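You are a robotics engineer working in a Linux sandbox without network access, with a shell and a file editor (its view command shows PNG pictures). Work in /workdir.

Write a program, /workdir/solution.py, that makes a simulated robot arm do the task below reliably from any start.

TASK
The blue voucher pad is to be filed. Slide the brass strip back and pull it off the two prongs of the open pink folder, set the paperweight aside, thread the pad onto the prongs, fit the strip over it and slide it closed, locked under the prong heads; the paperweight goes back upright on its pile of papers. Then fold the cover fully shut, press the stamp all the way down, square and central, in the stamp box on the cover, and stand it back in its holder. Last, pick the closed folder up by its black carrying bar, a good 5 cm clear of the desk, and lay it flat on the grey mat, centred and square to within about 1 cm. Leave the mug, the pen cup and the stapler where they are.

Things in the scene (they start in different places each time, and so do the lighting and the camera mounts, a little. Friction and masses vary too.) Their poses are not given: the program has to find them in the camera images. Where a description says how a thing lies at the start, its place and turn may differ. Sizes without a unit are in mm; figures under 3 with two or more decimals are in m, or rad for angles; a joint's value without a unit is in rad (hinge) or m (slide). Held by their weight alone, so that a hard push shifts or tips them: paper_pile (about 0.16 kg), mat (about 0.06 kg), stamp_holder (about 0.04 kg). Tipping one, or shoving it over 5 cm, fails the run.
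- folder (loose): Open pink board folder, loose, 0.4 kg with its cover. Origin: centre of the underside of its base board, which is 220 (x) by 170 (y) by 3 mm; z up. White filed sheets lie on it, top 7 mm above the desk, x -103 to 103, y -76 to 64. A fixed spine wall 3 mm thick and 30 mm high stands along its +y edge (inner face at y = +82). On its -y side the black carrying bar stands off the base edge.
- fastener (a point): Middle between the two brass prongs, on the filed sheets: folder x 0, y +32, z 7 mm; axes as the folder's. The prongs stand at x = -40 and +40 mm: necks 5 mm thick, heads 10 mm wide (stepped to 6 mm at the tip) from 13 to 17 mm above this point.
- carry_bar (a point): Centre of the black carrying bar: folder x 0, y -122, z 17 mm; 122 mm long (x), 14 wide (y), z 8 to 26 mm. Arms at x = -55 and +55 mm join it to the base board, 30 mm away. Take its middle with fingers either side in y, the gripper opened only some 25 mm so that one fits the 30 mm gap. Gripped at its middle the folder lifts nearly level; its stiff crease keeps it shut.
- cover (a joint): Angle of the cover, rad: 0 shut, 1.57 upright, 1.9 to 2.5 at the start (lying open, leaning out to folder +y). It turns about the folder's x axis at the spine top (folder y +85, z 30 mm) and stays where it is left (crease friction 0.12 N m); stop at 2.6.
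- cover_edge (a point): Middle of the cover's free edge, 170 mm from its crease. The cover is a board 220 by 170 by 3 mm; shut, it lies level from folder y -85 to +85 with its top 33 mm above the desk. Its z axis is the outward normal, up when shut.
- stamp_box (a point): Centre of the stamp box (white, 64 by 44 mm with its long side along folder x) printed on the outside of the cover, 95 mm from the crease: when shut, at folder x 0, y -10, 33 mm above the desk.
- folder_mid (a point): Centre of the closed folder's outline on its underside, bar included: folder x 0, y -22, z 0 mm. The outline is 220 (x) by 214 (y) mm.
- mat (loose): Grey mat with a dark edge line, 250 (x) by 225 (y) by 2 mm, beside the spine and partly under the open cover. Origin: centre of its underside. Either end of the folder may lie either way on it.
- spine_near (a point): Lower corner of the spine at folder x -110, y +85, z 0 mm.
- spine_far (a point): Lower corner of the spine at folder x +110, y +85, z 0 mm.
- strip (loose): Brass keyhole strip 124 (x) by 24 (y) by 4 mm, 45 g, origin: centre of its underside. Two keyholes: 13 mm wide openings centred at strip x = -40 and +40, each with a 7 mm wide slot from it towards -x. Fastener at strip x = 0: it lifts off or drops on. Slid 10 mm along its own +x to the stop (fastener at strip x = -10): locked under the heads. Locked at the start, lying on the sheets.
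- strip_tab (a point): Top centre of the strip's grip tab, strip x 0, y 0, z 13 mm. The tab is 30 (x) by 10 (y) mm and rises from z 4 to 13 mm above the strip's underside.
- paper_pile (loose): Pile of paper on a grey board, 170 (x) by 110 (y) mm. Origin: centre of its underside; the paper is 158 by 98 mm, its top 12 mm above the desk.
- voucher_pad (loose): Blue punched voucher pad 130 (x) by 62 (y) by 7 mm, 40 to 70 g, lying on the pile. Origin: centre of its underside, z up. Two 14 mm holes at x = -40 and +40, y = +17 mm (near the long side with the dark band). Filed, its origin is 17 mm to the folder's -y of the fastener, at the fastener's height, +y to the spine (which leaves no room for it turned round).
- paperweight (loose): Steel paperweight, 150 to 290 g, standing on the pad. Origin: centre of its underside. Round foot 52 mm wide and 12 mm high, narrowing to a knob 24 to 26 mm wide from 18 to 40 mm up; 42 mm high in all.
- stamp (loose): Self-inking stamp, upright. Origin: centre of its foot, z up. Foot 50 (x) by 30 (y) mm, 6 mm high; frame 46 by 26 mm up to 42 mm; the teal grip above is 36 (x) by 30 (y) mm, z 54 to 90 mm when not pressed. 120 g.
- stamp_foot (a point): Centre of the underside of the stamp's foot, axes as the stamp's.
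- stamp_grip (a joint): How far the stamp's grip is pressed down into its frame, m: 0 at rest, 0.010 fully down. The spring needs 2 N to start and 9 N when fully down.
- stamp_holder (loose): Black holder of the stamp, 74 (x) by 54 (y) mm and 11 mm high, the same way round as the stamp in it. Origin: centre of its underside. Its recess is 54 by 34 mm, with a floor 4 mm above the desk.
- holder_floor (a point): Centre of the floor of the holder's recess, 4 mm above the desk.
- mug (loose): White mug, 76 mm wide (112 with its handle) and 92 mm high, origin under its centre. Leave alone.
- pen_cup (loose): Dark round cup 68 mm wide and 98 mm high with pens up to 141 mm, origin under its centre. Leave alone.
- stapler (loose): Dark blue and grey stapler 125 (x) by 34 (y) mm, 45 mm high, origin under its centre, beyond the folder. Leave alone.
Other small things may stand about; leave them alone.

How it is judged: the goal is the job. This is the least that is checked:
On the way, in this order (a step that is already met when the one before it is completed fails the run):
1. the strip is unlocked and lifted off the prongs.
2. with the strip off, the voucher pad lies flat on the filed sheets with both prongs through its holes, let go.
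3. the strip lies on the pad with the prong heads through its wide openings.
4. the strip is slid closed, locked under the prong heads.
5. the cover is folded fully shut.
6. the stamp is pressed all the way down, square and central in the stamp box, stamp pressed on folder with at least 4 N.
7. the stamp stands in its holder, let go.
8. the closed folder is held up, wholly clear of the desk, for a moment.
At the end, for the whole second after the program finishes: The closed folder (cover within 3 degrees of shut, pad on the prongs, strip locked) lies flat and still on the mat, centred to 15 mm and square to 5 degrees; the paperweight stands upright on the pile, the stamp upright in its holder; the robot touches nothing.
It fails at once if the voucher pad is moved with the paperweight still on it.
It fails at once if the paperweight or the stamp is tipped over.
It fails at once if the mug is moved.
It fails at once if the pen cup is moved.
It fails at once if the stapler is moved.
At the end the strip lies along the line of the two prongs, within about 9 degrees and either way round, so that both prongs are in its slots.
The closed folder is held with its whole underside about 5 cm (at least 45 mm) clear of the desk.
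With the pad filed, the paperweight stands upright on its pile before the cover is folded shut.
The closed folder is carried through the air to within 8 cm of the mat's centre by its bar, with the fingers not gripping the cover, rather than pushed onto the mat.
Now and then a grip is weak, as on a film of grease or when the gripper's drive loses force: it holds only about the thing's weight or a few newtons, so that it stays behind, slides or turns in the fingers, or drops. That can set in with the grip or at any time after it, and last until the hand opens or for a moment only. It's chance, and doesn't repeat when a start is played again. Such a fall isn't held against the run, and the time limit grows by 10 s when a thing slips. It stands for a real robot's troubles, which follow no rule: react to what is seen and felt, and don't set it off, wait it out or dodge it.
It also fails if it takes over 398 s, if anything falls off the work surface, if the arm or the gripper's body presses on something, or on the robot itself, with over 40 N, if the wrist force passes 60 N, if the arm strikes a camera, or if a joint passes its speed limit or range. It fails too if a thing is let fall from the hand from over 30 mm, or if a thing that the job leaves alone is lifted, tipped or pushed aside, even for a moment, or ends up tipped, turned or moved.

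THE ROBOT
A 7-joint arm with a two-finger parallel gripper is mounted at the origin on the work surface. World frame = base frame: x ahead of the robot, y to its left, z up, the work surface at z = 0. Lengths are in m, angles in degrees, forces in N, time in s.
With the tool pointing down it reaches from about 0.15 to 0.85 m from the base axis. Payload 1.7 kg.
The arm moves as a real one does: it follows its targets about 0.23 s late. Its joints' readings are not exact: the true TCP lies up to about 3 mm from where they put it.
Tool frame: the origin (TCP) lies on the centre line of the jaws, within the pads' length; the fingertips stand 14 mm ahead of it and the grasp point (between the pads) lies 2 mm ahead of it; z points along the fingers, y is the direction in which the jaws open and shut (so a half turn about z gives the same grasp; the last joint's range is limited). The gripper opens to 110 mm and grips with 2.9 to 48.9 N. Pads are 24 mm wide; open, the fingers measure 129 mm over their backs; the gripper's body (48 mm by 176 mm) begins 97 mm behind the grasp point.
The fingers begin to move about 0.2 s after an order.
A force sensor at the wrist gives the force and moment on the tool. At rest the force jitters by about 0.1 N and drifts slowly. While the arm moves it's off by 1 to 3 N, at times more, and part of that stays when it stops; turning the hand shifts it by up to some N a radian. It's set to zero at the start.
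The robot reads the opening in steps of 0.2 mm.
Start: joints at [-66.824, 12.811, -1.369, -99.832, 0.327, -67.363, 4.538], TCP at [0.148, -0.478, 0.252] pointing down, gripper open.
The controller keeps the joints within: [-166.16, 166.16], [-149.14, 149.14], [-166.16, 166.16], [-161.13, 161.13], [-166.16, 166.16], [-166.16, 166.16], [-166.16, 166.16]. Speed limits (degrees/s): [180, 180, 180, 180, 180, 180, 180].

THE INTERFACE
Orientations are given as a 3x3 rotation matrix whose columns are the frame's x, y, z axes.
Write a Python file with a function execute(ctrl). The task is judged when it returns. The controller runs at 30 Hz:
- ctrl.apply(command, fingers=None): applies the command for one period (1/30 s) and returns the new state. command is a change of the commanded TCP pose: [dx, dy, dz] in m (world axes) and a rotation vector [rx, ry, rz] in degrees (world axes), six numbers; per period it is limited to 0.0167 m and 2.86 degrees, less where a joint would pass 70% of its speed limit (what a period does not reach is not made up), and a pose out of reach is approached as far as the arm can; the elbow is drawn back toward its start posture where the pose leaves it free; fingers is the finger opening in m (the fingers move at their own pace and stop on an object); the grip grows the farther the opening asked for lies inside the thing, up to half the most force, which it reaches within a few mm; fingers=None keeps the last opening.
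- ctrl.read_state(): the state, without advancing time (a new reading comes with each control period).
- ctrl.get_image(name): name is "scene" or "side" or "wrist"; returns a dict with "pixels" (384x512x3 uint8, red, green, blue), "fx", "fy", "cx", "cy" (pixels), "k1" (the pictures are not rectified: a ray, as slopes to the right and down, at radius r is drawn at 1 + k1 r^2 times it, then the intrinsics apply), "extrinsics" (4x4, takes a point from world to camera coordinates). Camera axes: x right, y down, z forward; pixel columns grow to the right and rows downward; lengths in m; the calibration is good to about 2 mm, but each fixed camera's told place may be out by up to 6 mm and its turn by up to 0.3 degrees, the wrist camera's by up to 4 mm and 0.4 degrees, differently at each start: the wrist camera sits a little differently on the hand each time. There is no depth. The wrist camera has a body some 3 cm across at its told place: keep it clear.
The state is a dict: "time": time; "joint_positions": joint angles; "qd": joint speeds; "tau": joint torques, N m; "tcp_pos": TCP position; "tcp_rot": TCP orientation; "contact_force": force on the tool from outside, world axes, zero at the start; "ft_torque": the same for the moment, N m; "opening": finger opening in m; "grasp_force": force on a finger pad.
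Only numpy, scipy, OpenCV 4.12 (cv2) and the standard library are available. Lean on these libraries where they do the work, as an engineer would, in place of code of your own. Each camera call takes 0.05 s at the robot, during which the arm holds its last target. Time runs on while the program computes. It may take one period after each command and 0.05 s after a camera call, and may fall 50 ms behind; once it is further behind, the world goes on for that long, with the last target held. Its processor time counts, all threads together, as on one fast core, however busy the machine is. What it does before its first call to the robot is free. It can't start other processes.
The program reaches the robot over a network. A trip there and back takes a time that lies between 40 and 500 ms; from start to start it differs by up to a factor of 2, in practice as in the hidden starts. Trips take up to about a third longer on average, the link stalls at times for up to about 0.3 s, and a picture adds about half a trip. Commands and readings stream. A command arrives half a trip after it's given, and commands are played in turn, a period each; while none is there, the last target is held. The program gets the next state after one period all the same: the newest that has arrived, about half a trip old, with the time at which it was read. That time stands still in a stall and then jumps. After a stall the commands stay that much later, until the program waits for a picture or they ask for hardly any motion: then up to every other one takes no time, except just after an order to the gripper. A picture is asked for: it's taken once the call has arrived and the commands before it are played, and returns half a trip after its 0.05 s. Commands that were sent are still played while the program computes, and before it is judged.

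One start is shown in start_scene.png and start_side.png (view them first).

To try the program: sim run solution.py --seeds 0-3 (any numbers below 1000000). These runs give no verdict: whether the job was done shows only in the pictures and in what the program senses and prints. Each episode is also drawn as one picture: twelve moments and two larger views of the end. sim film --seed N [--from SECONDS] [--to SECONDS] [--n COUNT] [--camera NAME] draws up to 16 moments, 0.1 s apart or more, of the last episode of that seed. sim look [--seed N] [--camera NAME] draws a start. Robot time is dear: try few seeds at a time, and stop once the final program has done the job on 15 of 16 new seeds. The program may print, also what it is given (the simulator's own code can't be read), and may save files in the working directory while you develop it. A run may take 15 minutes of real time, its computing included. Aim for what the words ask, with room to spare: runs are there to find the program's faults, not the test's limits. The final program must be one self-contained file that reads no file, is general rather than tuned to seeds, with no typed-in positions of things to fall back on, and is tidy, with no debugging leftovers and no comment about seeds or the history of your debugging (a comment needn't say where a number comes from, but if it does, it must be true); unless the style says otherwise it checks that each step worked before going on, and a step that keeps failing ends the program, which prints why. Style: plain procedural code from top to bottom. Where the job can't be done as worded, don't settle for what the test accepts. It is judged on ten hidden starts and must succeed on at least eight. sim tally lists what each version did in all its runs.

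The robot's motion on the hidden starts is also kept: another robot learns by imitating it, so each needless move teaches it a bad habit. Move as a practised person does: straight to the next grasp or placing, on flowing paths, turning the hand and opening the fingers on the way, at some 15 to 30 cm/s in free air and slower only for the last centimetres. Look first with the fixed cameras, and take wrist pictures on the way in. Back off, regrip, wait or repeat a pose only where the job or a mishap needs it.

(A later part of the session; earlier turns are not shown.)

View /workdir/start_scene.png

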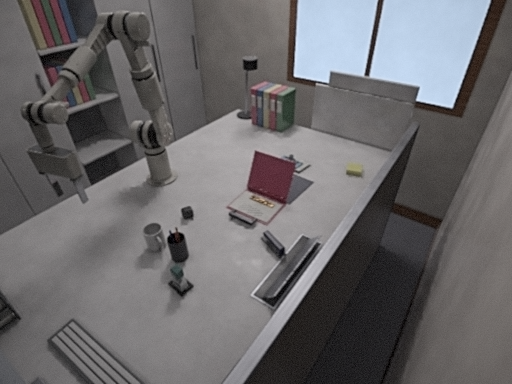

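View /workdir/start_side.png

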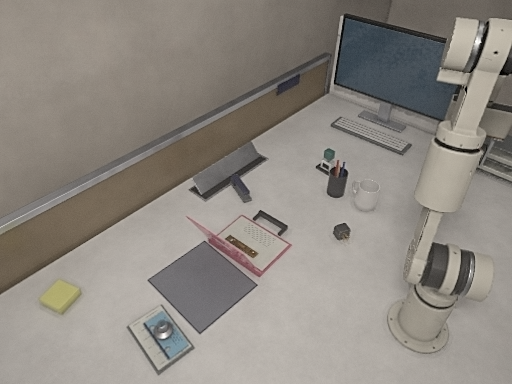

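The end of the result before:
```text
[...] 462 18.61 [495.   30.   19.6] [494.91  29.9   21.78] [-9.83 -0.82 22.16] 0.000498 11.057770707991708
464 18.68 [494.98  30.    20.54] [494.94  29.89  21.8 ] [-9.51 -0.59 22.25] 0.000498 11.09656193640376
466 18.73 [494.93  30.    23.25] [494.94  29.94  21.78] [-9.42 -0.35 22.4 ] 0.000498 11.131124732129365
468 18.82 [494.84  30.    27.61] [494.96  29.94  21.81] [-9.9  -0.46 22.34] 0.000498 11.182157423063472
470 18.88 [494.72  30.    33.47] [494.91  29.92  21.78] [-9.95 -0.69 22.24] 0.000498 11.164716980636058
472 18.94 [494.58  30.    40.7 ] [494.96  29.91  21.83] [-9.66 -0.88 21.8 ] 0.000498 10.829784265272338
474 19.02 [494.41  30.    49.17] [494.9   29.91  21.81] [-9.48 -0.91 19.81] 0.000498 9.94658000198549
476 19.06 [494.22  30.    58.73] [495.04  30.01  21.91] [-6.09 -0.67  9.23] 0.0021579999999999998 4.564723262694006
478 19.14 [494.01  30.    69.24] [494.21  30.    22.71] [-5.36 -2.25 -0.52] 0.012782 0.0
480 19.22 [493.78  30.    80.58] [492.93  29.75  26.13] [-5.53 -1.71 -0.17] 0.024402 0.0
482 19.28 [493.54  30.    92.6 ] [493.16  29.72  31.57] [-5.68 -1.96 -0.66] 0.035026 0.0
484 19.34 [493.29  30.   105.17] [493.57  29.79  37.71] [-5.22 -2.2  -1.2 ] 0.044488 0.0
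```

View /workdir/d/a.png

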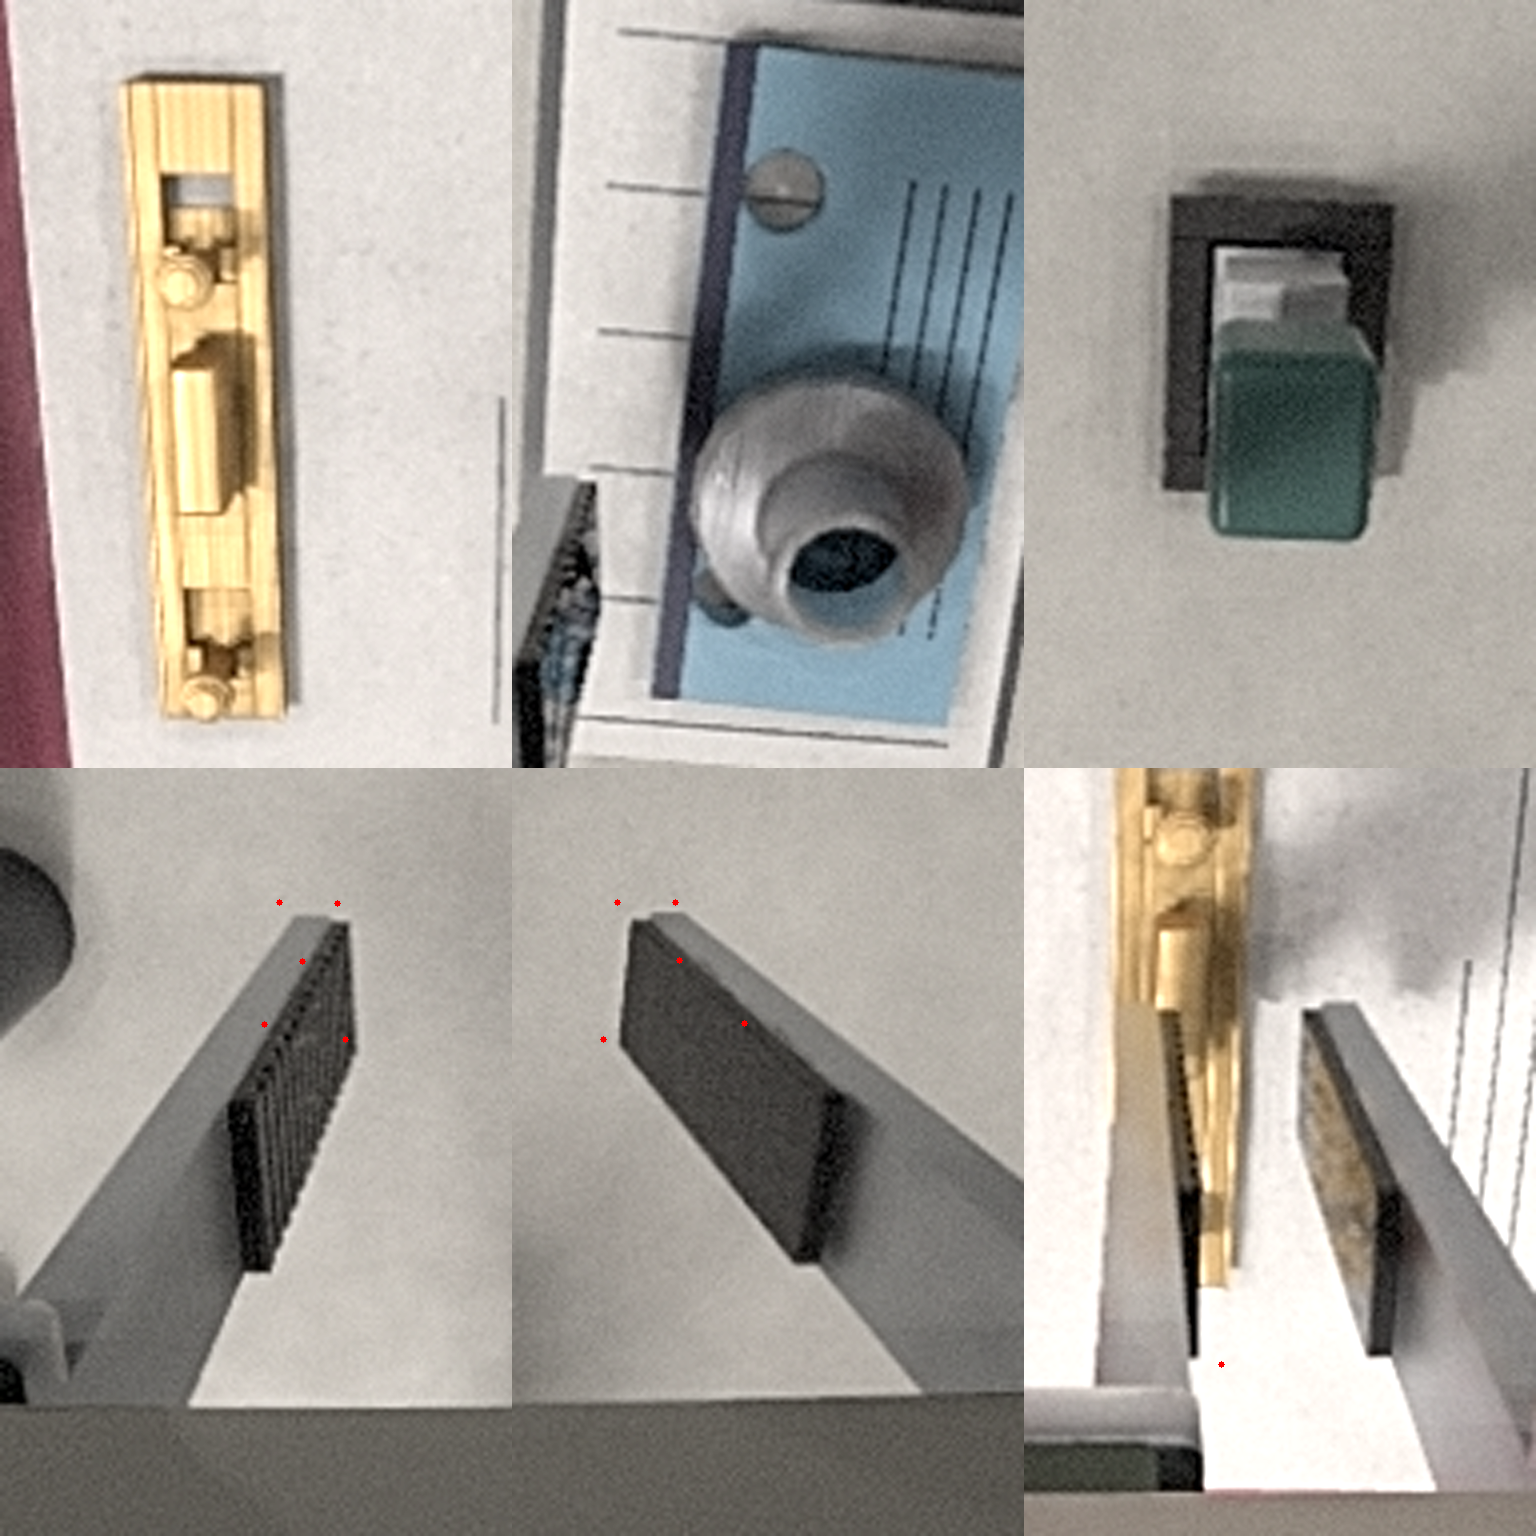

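```bash
cd /workdir; cat > p1.py <<'E'
"""File the voucher pad, shut and stamp the folder, and carry it to the mat.

The fixed cameras give rough places. Each grasp and placing is then measured with the wrist
camera, by fitting the thing's known edges to the picture. Poses are 4x4 matrices in metres;
the sizes of things are written in mm.
"""
import cv2
import numpy as np
from scipy.ndimage import gaussian_filter1d, uniform_filter1d
from scipy.optimize import least_squares
from scipy.spatial.transform import Rotation, Slerp

cv2.setNumThreads(1)
MM = 0.001
RATE = 30


# ---------------------------------------------------------------- geometry

def pose(x=0.0, y=0.0, z=0.0, yaw=0.0, pitch=0.0, roll=0.0):
    """Pose from mm and degrees."""
    T = np.eye(4)
    T[:3, :3] = Rotation.from_euler("ZYX", [yaw, pitch, roll], degrees=True).as_matrix()
    T[:3, 3] = np.array([x, y, z]) * MM
    return T


def numbers(T):
    """The inverse of pose(): x, y, z, yaw, pitch, roll."""
    return np.r_[T[:3, 3] / MM, Rotation.from_matrix(T[:3, :3]).as_euler("ZYX", degrees=True)]


def relative(frame, T):
    return numbers(np.linalg.inv(frame) @ T)


def transform(T, points):
    return points @ T[:3, :3].T + T[:3, 3]


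def box(T, xs, ys, zs):
    """World corners of a box given by its ranges in the frame T."""
    return transform(T, np.array([[x, y, z] for x in xs for y in ys for z in zs]) * MM)


# ---------------------------------------------------------------- pictures

def project(view, points):
    c = transform(view["extrinsics"], points)
    slope = np.clip(c[..., :2] / np.maximum(c[..., 2:], 0.01), -2, 2)
    slope = slope * (1 + view["k1"] * (slope ** 2).sum(-1, keepdims=True))
    return slope * [view["fx"], view["fy"]] + [view["cx"], view["cy"]]


def sample(image, uv):
    uv = uv.astype(np.float32)
    return cv2.remap(image, uv[..., 0], uv[..., 1], cv2.INTER_LINEAR)


def prepare(view):
    """Add "rgb", scaled so that the bare desk is about (1, 1, 1), and "seen", the usable pixels."""
    rgb = view["pixels"].astype(np.float32)
    few = rgb[::6, ::6].reshape(-1, 3)
    grey = few[np.ptp(few, axis=1) < 0.22 * few.max(1) + 1]
    level = grey.sum(1)
    white = np.median(grey[level >= np.percentile(level, 60)], axis=0)
    seen = np.zeros(rgb.shape[:2], np.uint8)
    seen[3:-3, 3:-3] = 1
    return dict(view, rgb=rgb / white, seen=seen)


def hide(view, *solids):
    """The view without the pixels covered by the given convex solids."""
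    seen = view["seen"].copy()
    for corners in solids:
        cv2.fillConvexPoly(seen, cv2.convexHull(project(view, corners).round().astype(np.int32)), 0)
    return dict(view, seen=seen)


def colours(rgb):
    """How pink, brass, blue, teal and dark each pixel is, from 0 to 1."""
    r, g, b = np.moveaxis(rgb, -1, 0)
    level = (r + g + b) / 3
    scale = 1 / (level + 0.1)
    ramp = lambda v, low, high: np.clip((v - low) / (high - low), 0, 1)
    return {"pink": ramp((r - g - np.maximum(g - b, 0)) * scale, 0.08, 0.3),
            "brass": ramp((np.minimum(r, g) - b) * scale, 0.08, 0.3),
            "blue": ramp((np.minimum(g, b) - r) * scale, 0.06, 0.2) * ramp((b - g) * scale, 0, 0.05),
            "teal": ramp((g - r) * scale, 0.08, 0.25) * ramp((g - b) * scale, -0.06, 0),
            "dark": ramp(-level, -0.85, -0.35)}


def top_view(view, centre, half, z, step):
    """The picture laid onto the level plane at height z: colours, usable cells, cell places (mm)."""
    offsets = np.arange(-half, half + step / 2, step)
    x, y = np.meshgrid(centre[0] + offsets, centre[1] + offsets)
    places = np.dstack([x, y, np.full_like(x, z)])
    uv = project(view, places * MM)
    return sample(view["rgb"], uv), sample(view["seen"], uv) > 0, places


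# A pattern is what a thing looks like from above: the height of its face, then for each colour
# rectangles (x0, x1, y0, y1, weight), painted in turn.
FOLDER_PATTERN = (7, {
    "pink": [(-125, 125, -100, 85, -0.5), (-110, 110, -85, 110, 1), (-103, 103, -76, 64, -0.5)],
    "dark": [(-80, 80, -145, -88, -0.4), (-61, 61, -129, -115, 1.5),
             (-61, -49, -115, -88, 1.5), (49, 61, -115, -88, 1.5), (-103, 103, -76, 10, -0.3)],
    "brass": [(-103, 103, -76, 64, -0.2), (-52, 72, 20, 44, 1.5)]})
MAT_PATTERN = (2, {"dark": [(-145, 145, -133, 133, -1.5), (-125, 125, -113, 113, 1), (-100, 100, -88, 88, 0.3)],
                   "pink": [(-125, 125, -113, 113, -0.5)]})
PAD_PATTERN = (19, {"blue": [(-80, 80, -46, 46, -1), (-65, 65, -31, 25, 1)],
                    "dark": [(-65, 65, -40, 40, -0.1), (-65, 65, -31, -25, -0.8), (-65, 65, 25, 31, 1.5)]})
STRIP_PATTERN = (4, {"brass": [(-72, 72, -22, 22, -0.7), (-62, 62, -12, 12, 1)]})
GRIP_PATTERN = (90, {"teal": [(-26, 26, -23, 23, -0.5), (-18, 18, -15, 15, 1)]})
HOLDER_PATTERN = (11, {"dark": [(-45, 45, -35, 35, -1), (-37, 37, -27, 27, 1), (-27, 27, -17, 17, 0)]})


def search(view, pattern, centre, radius, yaws, step, base=0.0):
    """Best match of a pattern within radius of centre: its pose and a score of at most 1."""
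    height, layers = pattern
    reach = max(np.hypot(max(-r[0], r[1]), max(-r[2], r[3])) for rects in layers.values() for r in rects)
    n = int(reach / step) + 1
    rgb, seen, places = top_view(view, centre, (n + int(radius / step)) * step, base + height, step)
    maps = colours(rgb)
    image = np.dstack([maps[name] * seen for name in layers]).astype(np.float32)
    x, y = np.meshgrid(*[np.arange(-n, n + 1) * step] * 2)
    template = np.zeros((2 * n + 1, 2 * n + 1, len(layers)), np.float32)
    for i, rects in enumerate(layers.values()):
        for x0, x1, y0, y1, weight in rects:
            inside = (np.clip(np.minimum(x - x0, x1 - x) / step + 0.5, 0, 1)
                      * np.clip(np.minimum(y - y0, y1 - y) / step + 0.5, 0, 1))
            template[..., i] += inside * (weight - template[..., i])
    best = (-np.inf, None)
    for yaw in yaws:
        turned = cv2.warpAffine(template, cv2.getRotationMatrix2D((n, n), -float(yaw), 1), x.shape)
        _, score, _, (col, row) = cv2.minMaxLoc(cv2.matchTemplate(image, turned, cv2.TM_CCORR))
        if score > best[0]:
            best = (score, pose(*places[row + n, col + n, :2], base, yaw))
    return best[1], best[0] / template.clip(0).sum()


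# An edge model has one row per point: its place (mm), the edge's direction there with the inside
# on the left seen from above, and a mix of red, green and blue that is higher on the inside.
LIGHT, DARK = np.array([0.3, 0.5, 0.2]), np.array([-0.3, -0.5, -0.2])
PINK, BRASS, BLUE, TEAL = np.array([[1.5, -1.5, 0], [0.5, 0.5, -1], [-1.5, 0, 1.5], [-3, 3, 0]])


def line(a, b, mix, spacing=3.0):
    a, b = np.array(a, float), np.array(b, float)
    length = np.linalg.norm(b - a)
    along = np.linspace(2, length - 2, max(int(length / spacing), 2)) / length
    return np.array([np.r_[a + (b - a) * u, (b - a) / length, mix] for u in along])


def rectangle(x0, x1, y0, y1, z, mix, spacing=3.0):
    corners = [(x0, y0, z), (x1, y0, z), (x1, y1, z), (x0, y1, z)]
    return np.vstack([line(corners[i - 1], corners[i], mix, spacing) for i in range(4)])


def circle(x, y, z, radius, mix, count):
    return np.array([np.r_[x + radius * np.cos(a), y + radius * np.sin(a), z, -np.sin(a), np.cos(a), 0, mix]
                     for a in np.arange(count) * 2 * np.pi / count])


def edge_normals(view, edges, T):
    """Where the model's points fall in the picture, and the outward directions there."""
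    uv = project(view, transform(T, edges[:, :3] * MM))
    along = project(view, transform(T, (edges[:, :3] + edges[:, 3:6]) * MM)) - uv
    along /= np.linalg.norm(along, axis=-1, keepdims=True) + 1e-9
    return uv, along[:, ::-1] * [-1, 1]


def find_edges(view, edges, T, reach):
    """The strongest fitting edge within reach pixels across each point of the model."""
    uv, normal = edge_normals(view, edges, T)
    steps = np.arange(-reach - 2, reach + 2.1, 0.5)
    rays = uv[:, None] + steps[:, None] * normal[:, None]
    along = normal[:, None, ::-1] * [1, -1]
    rgb = sum(sample(view["rgb"], rays + side * along) for side in (-1, 0, 1)) / 3
    fall = -2 * gaussian_filter1d(np.einsum("nsc,nc->ns", rgb, edges[:, 6:]), 1.4, order=1, mode="nearest")
    seen = sample(view["seen"], rays) > 0
    peak = (fall * seen * np.exp(-0.5 * (steps / (1.2 * reach)) ** 2))[:, 2:-2].argmax(1) + 2
    before, top, after = (fall[np.arange(len(uv)), peak + k] for k in (-1, 0, 1))
    shift = steps[peak] + 0.25 * (after - before) / np.maximum(2 * top - before - after, 1e-6)
    visible = seen[:, len(steps) // 2]
    found = visible & (top > 0.025) & (top >= np.maximum(before, after))
    return uv + shift[:, None] * normal, normal, found, visible


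def fit(view, edges, start, spread, reaches=(8, 4, 2), shape=lambda change: pose(*change)):
    """Move start until the model's edges lie on the picture's.

    spread says how far each of shape's parameters is expected to be off (0 holds it). Returns the
    pose and the share of the model's visible points that have an edge within a pixel.
    """
    spread = np.array(spread, float)
    free = spread > 0
    change = np.zeros(len(spread))

    def moved(values):
        change[free] = values
        return start @ shape(change)

    values = np.zeros(free.sum())
    for reach in reaches:
        target, normal, found, visible = find_edges(view, edges, moved(values), reach)
        if found.sum() < 10:
            return start, 0.0
        points, target, normal = edges[found, :3] * MM, target[found], normal[found]

        def misfit(values):
            return ((project(view, transform(moved(values), points)) - target) * normal).sum(1)

        scale = reach / 5
        values = least_squares(
            lambda v: np.r_[scale * np.arcsinh(misfit(v) / scale * 2) / 2, 0.5 * v / spread[free]],
            values, loss="soft_l1", f_scale=scale, x_scale=spread[free], max_nfev=8, ftol=1e-4).x
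    return moved(values), (np.abs(misfit(values)) < 1).sum() / max(visible.sum(), 20)
E
cat > t1.py <<'E'
from p1 import *
import pickle,time
np.set_printoptions(precision=1,suppress=True,linewidth=200)
def draw(o,v,T,xs,ys,z,c,k=1):
    P=box(T,xs,ys,[z])[[0,1,3,2]]; cv2.polylines(o,[((project(v,P)+.5)*k*16-8).astype(np.int32)],True,c,1,cv2.LINE_AA,4)
rows=[]
for i in range(16):
    d=pickle.load(open(f'd/s{i}.pkl','rb')); sc,sd=prepare(d['scene']),prepare(d['side'])
    t=time.time()
    F,s=search(sc,FOLDER_PATTERN,(450,0),450,range(0,360,8),8);F,s=search(sc,FOLDER_PATTERN,numbers(F),16,numbers(F)[3]+np.arange(-8,9,2),3)
    t1=time.time()
    M,sm=search(sd,MAT_PATTERN,(450,0),450,range(-90,90,6),8)
    Pd,sp=search(sd,PAD_PATTERN,(400,100),500,range(-90,90,15),6,0)
    print(i,numbers(F)[:4],round(s,2),numbers(M)[:4],round(sm,2),numbers(Pd)[:4],round(sp,2),t1-t,time.time()-t1)
    for v in(sc,sd):
        G,sg=search(v,GRIP_PATTERN,(400,-100),450,[0],5);print('    ',numbers(G)[:2],sg,end='')
    print()
    o=sd['pixels'][...,::-1].copy();draw(o,sd,F,(-110,110),(-85,85),3,(0,255,0));draw(o,sd,M,(-125,125),(-112,112),2,(0,255,0));draw(o,sd,Pd,(-65,65),(-31,31),19,(0,0,255));rows.append(o)
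cv2.imwrite('d/a.png',np.vstack([np.hstack(rows[r*4:r*4+4]) for r in range(4)]))
E
python3 t1.py
```

View /workdir/d/a.png

```text
0 [482.  88.   0. -10.] 0.49 [650. 280.   0.   0.] 0.38 [520. 460.   0.   0.] 0.46 0.1420433521270752 0.09267187118530273
     [ 625. -245.] 0.07615711     [ 615. -230.] 0.7367597
1 [559. -43.   0.  16.] 0.59 [570. 184.   0.   0.] 0.51 [460. 370.   0.  15.] 0.47 0.13880419731140137 0.09481239318847656
     [ 570. -300.] 0.10829705     [ 540. -280.] 0.6906872
2 [ 490. -128.    0.  -28.] 0.65 [482. 248.   0.   0.] 0.41 [538. 478.   0.  15.] 0.45 0.14286470413208008 0.09508514404296875
     [ 490. -410.] 0.57656467     [ 490. -395.] 0.6567685
3 [ 570. -131.    0.   -6.] 0.57 [  66. -248.    0.  -78.] 0.33 [478. 430.   0.  15.] 0.42 0.1388235092163086 0.09356379508972168
     [ 500. -395.] 0.59823805     [ 490. -390.] 0.68841076
4 [ 525. -128.    0.   -4.] 0.58 [530. 136.   0.   0.] 0.45 [490. 472.   0.   0.] 0.43 0.1378793716430664 0.09398913383483887
     [ 325. -315.] 0.085654214     [ 325. -305.] 0.56760657
5 [551. -48.   0.   0.] 0.63 [538. 240.   0.   0.] 0.31 [460. 484.   0.   0.] 0.49 0.1403977870941162 0.09952402114868164
     [ 585. -385.] 0.5005497     [ 580. -370.] 0.69586635
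6 [ 551. -155.    0.   16.] 0.59 [530. 184.   0.   0.] 0.42 [502. 388.   0.   0.] 0.44 0.1412806510925293 0.0907278060913086
     [ 535. -415.] 0.06999796     [ 515. -410.] 0.751926
7 [ 562. -112.    0.  -10.] 0.58 [   2. -232.    0.  -66.] 0.37 [448. 508.   0.  15.] 0.29 0.13777470588684082 0.09023547172546387
     [ 530. -425.] 0.46512753     [ 530. -420.] 0.32457754
8 [549.  24.   0.   0.] 0.56 [650. 264.   0.   0.] 0.4 [388. 430.   0.   0.] 0.37 0.13641667366027832 0.09556341171264648
     [ 555. -370.] 0.3596207     [ 535. -365.] 0.376215
9 [592. -93.   0.  -2.] 0.59 [506. 144.   0.   0.] 0.25 [406. 466.   0.   0.] 0.43 0.14035892486572266 0.09247875213623047
     [ 505. -295.] 0.5676678     [ 490. -265.] 0.5181127
10 [535. -21.   0.   0.] 0.49 [634. 328.   0.   0.] 0.27 [484. 514.   0.  15.] 0.37 0.13621306419372559 0.09186530113220215
     [ 305. -305.] 0.051988304     [ 290. -290.] 0.37218952
11 [ 544. -155.    0.  -34.] 0.66 [466. 248.   0.   0.] 0.48 [538. 460.   0.  15.] 0.34 0.13607358932495117 0.09534692764282227
     [ 590. -410.] 0.5108999     [ 590. -400.] 0.36799908
12 [546. -40.   0. -16.] 0.62 [578. 216.   0.   0.] 0.48 [364. 340.   0.   0.] 0.5 0.13624215126037598 0.09350323677062988
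     [ 545. -450.] 0.65616727     [ 525. -415.] 0.5710385
13 [562.  93.   0.  24.] 0.58 [522. 336.   0.   0.] 0.33 [436. 532.   0.  15.] 0.49 0.13317561149597168 0.09067559242248535
     [ 530. -270.] 0.42309856     [ 520. -260.] 0.7591843
14 [525.  50.   0.   8.] 0.53 [434. 296.   0.   0.] 0.62 [520. 460.   0.   0.] 0.34 0.13123750686645508 0.08864974975585938
     [ 600. -285.] 0.2705622     [ 600. -275.] 0.44343576
15 [570.  37.   0.   2.] 0.59 [602. 288.   0.   0.] 0.42 [448. 526.   0. -15.] 0.48 0.13160181045532227 0.08990931510925293
     [ 305. -325.] 0.51888937     [ 285. -310.] 0.59243083
```

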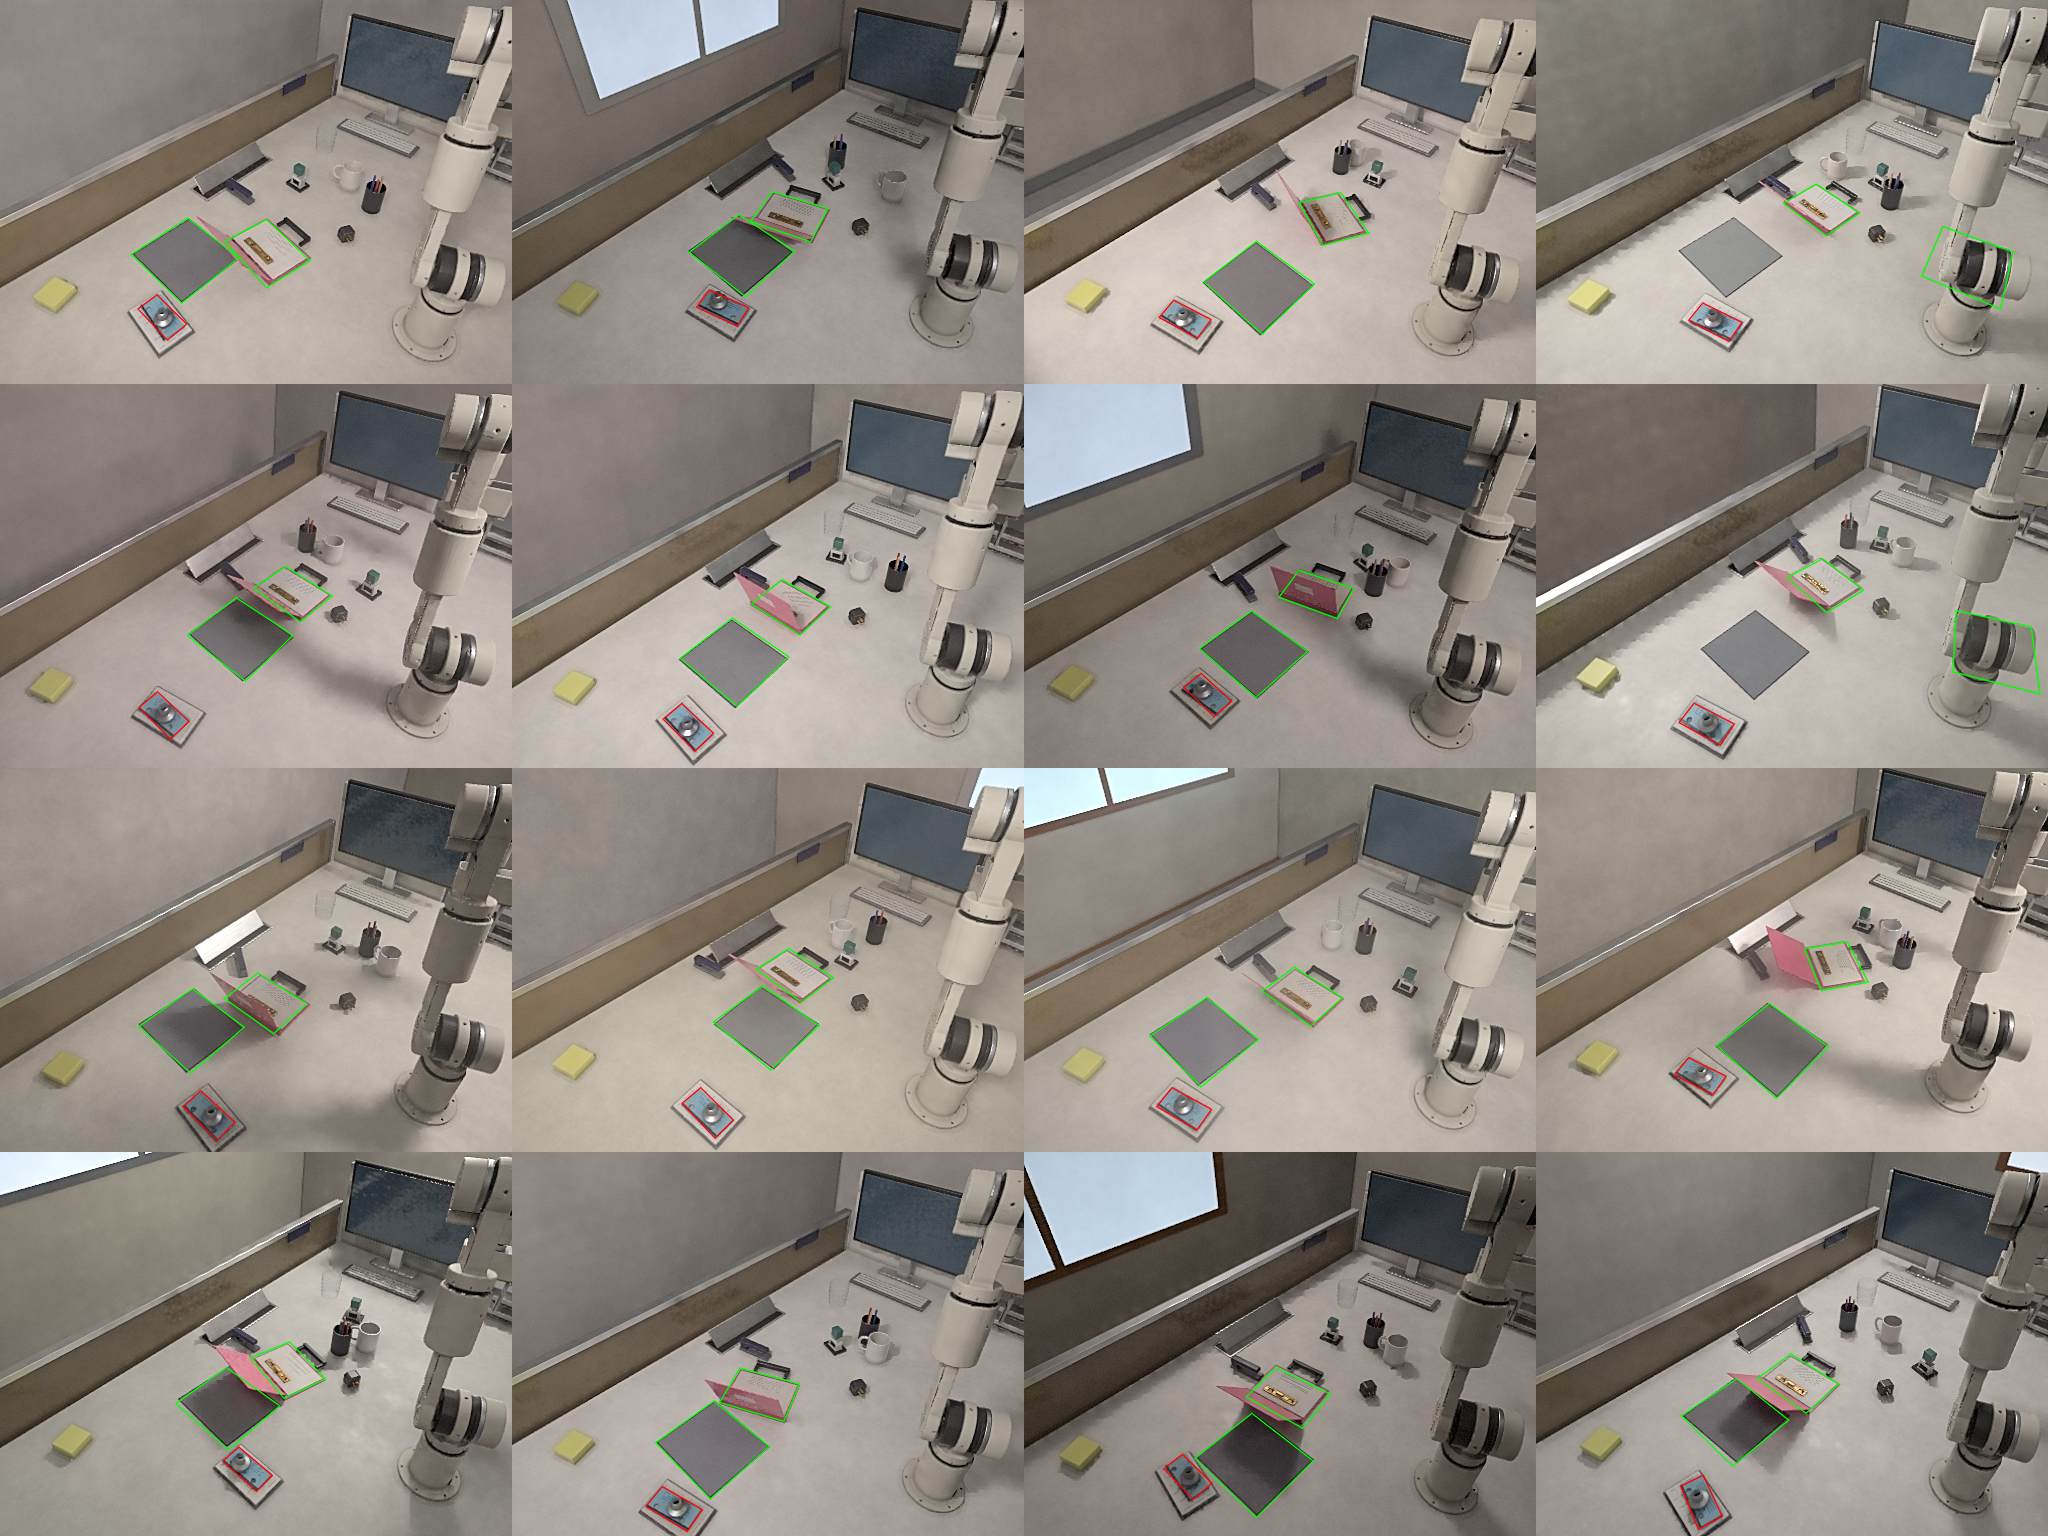

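```bash
cd /workdir; cat > t2.py <<'E'
from p1 import *
import pickle,time
np.set_printoptions(precision=2,suppress=True,linewidth=200)
def T_of(s):
    T=np.eye(4);T[:3,:3]=s['tcp_rot'];T[:3,3]=s['tcp_pos'];return T
def finger_edges(h):
    e=[]
    e.append(line((-12,h,14),(12,h,14),DARK,1.5))
    e.append(line((-12,h,-36),(-12,h,14),DARK,1.5))
    e.append(line((12,-h,14),(-12,-h,14),DARK,1.5))
    e.append(line((-12,-h,14),(-12,-h,-36),DARK,1.5))
    e.append(line((24,-50,-95),(24,20,-95),DARK,2))
    return e
def show(v,edges,T,k=3):
    o=cv2.resize(v['pixels'][...,::-1],None,fx=k,fy=k,interpolation=cv2.INTER_CUBIC)
    uv,n=edge_normals(v,edges,T)
    for p,q in zip(uv,n):
        cv2.line(o,tuple(((p+.5)*k).astype(int).tolist()),tuple(((p+.5+q*2)*k).astype(int).tolist()),(0,255,0))
    return o
if __name__=='__main__':
  res=[];out=[]
  for i in range(16):
    d=pickle.load(open(f'd/s{i}.pkl','rb')); v=prepare(d['wrist']);T=T_of(d['s'])
    es=finger_edges(55.2)
    for e in es: e[:,3:6]*=-1
    E=np.vstack(es[:4])
    cam=np.linalg.inv(T)@np.linalg.inv(v['extrinsics'])
    shape=lambda c: cam@pose(*c)@np.linalg.inv(cam)
    T2,q=fit(v,E,T,[3,3,3,.25,.25,.25],(12,6,3,2),shape)
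    r=[]
    for e in es:
        t,n,f,vis=find_edges(v,e,T2,3 if e is not es[4] else 15); uv,_=edge_normals(v,e,T2); dd=((t-uv)*n).sum(1)[f]; h=len(dd)//2; r+=[np.median(dd[:h]),np.median(dd[h:])]
    c=numbers(np.linalg.inv(cam)@np.linalg.inv(T)@T2@cam)
    print(i,c,round(q,2),np.array(r)); res.append(np.r_[c,r]); out.append(show(v,np.vstack(es),T2,2)[400:,:])
  print(np.mean(res,0),np.std(res,0),sep='\n')
  cv2.imwrite('d/a.png',np.vstack([np.hstack(out[r*2:r*2+2]) for r in range(4)]))
E
python3 t2.py
```

View /workdir/d/a.png

```text
0 [ 2.56  1.01 -1.12 -0.36 -0.19 -0.01] 1.0 [ 0.07 -0.02 -0.01  0.01 -0.   -0.06 -0.02  0.07   nan   nan]
1 [-1.6   0.23 -1.06 -0.21 -0.1  -0.  ] 0.99 [ 0.03  0.01 -0.01 -0.01 -0.02 -0.02  0.03  0.04 -1.38 -6.7 ]
2 [1.22 1.39 0.37 0.09 0.13 0.04] 0.99 [-0.01  0.01  0.02 -0.02  0.06 -0.05  0.01  0.02   nan -8.4 ]
3 [ 1.32 -1.19 -2.2  -0.22 -0.11 -0.04] 1.0 [ 0.04  0.01 -0.03  0.02  0.02 -0.06  0.02  0.02   nan   nan]
4 [ 1.2  -2.94  2.22 -0.3  -0.07 -0.  ] 0.98 [ 0.    0.05 -0.01  0.   -0.01 -0.02 -0.01  0.03   nan -2.58]
5 [ 1.94 -4.36  0.24 -0.01  0.02  0.05] 0.99 [ 0.05 -0.07  0.   -0.01  0.   -0.02  0.    0.   16.15 13.1 ]
6 [ 2.16 -0.59 -3.58 -0.22 -0.06 -0.01] 1.0 [ 0.01  0.01 -0.   -0.01 -0.01  0.02 -0.01 -0.01   nan   nan]
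7 [-0.22 -1.11 -1.5  -0.29  0.03 -0.06] 0.97 [ 0.05 -0.02 -0.02  0.   -0.02 -0.06  0.08 -0.15   nan  9.48]
8 [-0.6  -0.25 -1.45  0.13  0.1   0.01] 0.99 [-0.05  0.02  0.01  0.   -0.01 -0.02  0.   -0.06   nan   nan]
9 [ 2.49 -0.86 -1.89 -0.05  0.04  0.13] 0.99 [  0.05  -0.03   0.03  -0.03  -0.04  -0.02  -0.01   0.04   2.34 -15.02]
10 [-1.11  0.32  1.52 -0.22 -0.21  0.04] 0.99 [-0.01  0.06 -0.02  0.01 -0.03 -0.02 -0.04  0.06 -6.95 -9.87]
11 [1.77 1.43 1.36 0.01 0.2  0.04] 1.0 [ 0.03 -0.02  0.05 -0.04 -0.03  0.04 -0.   -0.     nan  4.61]
12 [ 0.85 -1.96 -3.6  -0.1  -0.12  0.  ] 1.0 [ 0.05 -0.02 -0.02  0.02 -0.01 -0.02 -0.02  0.01  5.2  10.04]
13 [ 2.75 -0.62 -2.59  0.02  0.11  0.12] 0.99 [ 0.01  0.02  0.04 -0.02  0.    0.01 -0.01  0.04   nan  4.62]
14 [ 2.02  0.49 -0.98 -0.14 -0.11  0.03] 0.99 [ 0.06 -0.01  0.01 -0.01 -0.01 -0.04 -0.03  0.08   nan 14.62]
15 [-2.43 -1.63 -3.27 -0.09 -0.14 -0.16] 1.0 [ -0.01   0.02  -0.06   0.06  -0.02  -0.02   0.07  -0.06    nan -10.02]
[ 0.89 -0.66 -1.1  -0.12 -0.03  0.01  0.02  0.   -0.   -0.   -0.01 -0.02  0.    0.01   nan   nan]
[1.55 1.51 1.76 0.14 0.12 0.07 0.03 0.03 0.03 0.02 0.02 0.03 0.03 0.06  nan  nan]
numpy/_core/fromnumeric.py:3860: RuntimeWarning: Mean of empty slice.
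  return _methods._mean(a, axis=axis, dtype=dtype,
numpy/_core/_methods.py:144: RuntimeWarning: invalid value encountered in scalar divide
  ret = ret.dtype.type(ret / rcount)
```

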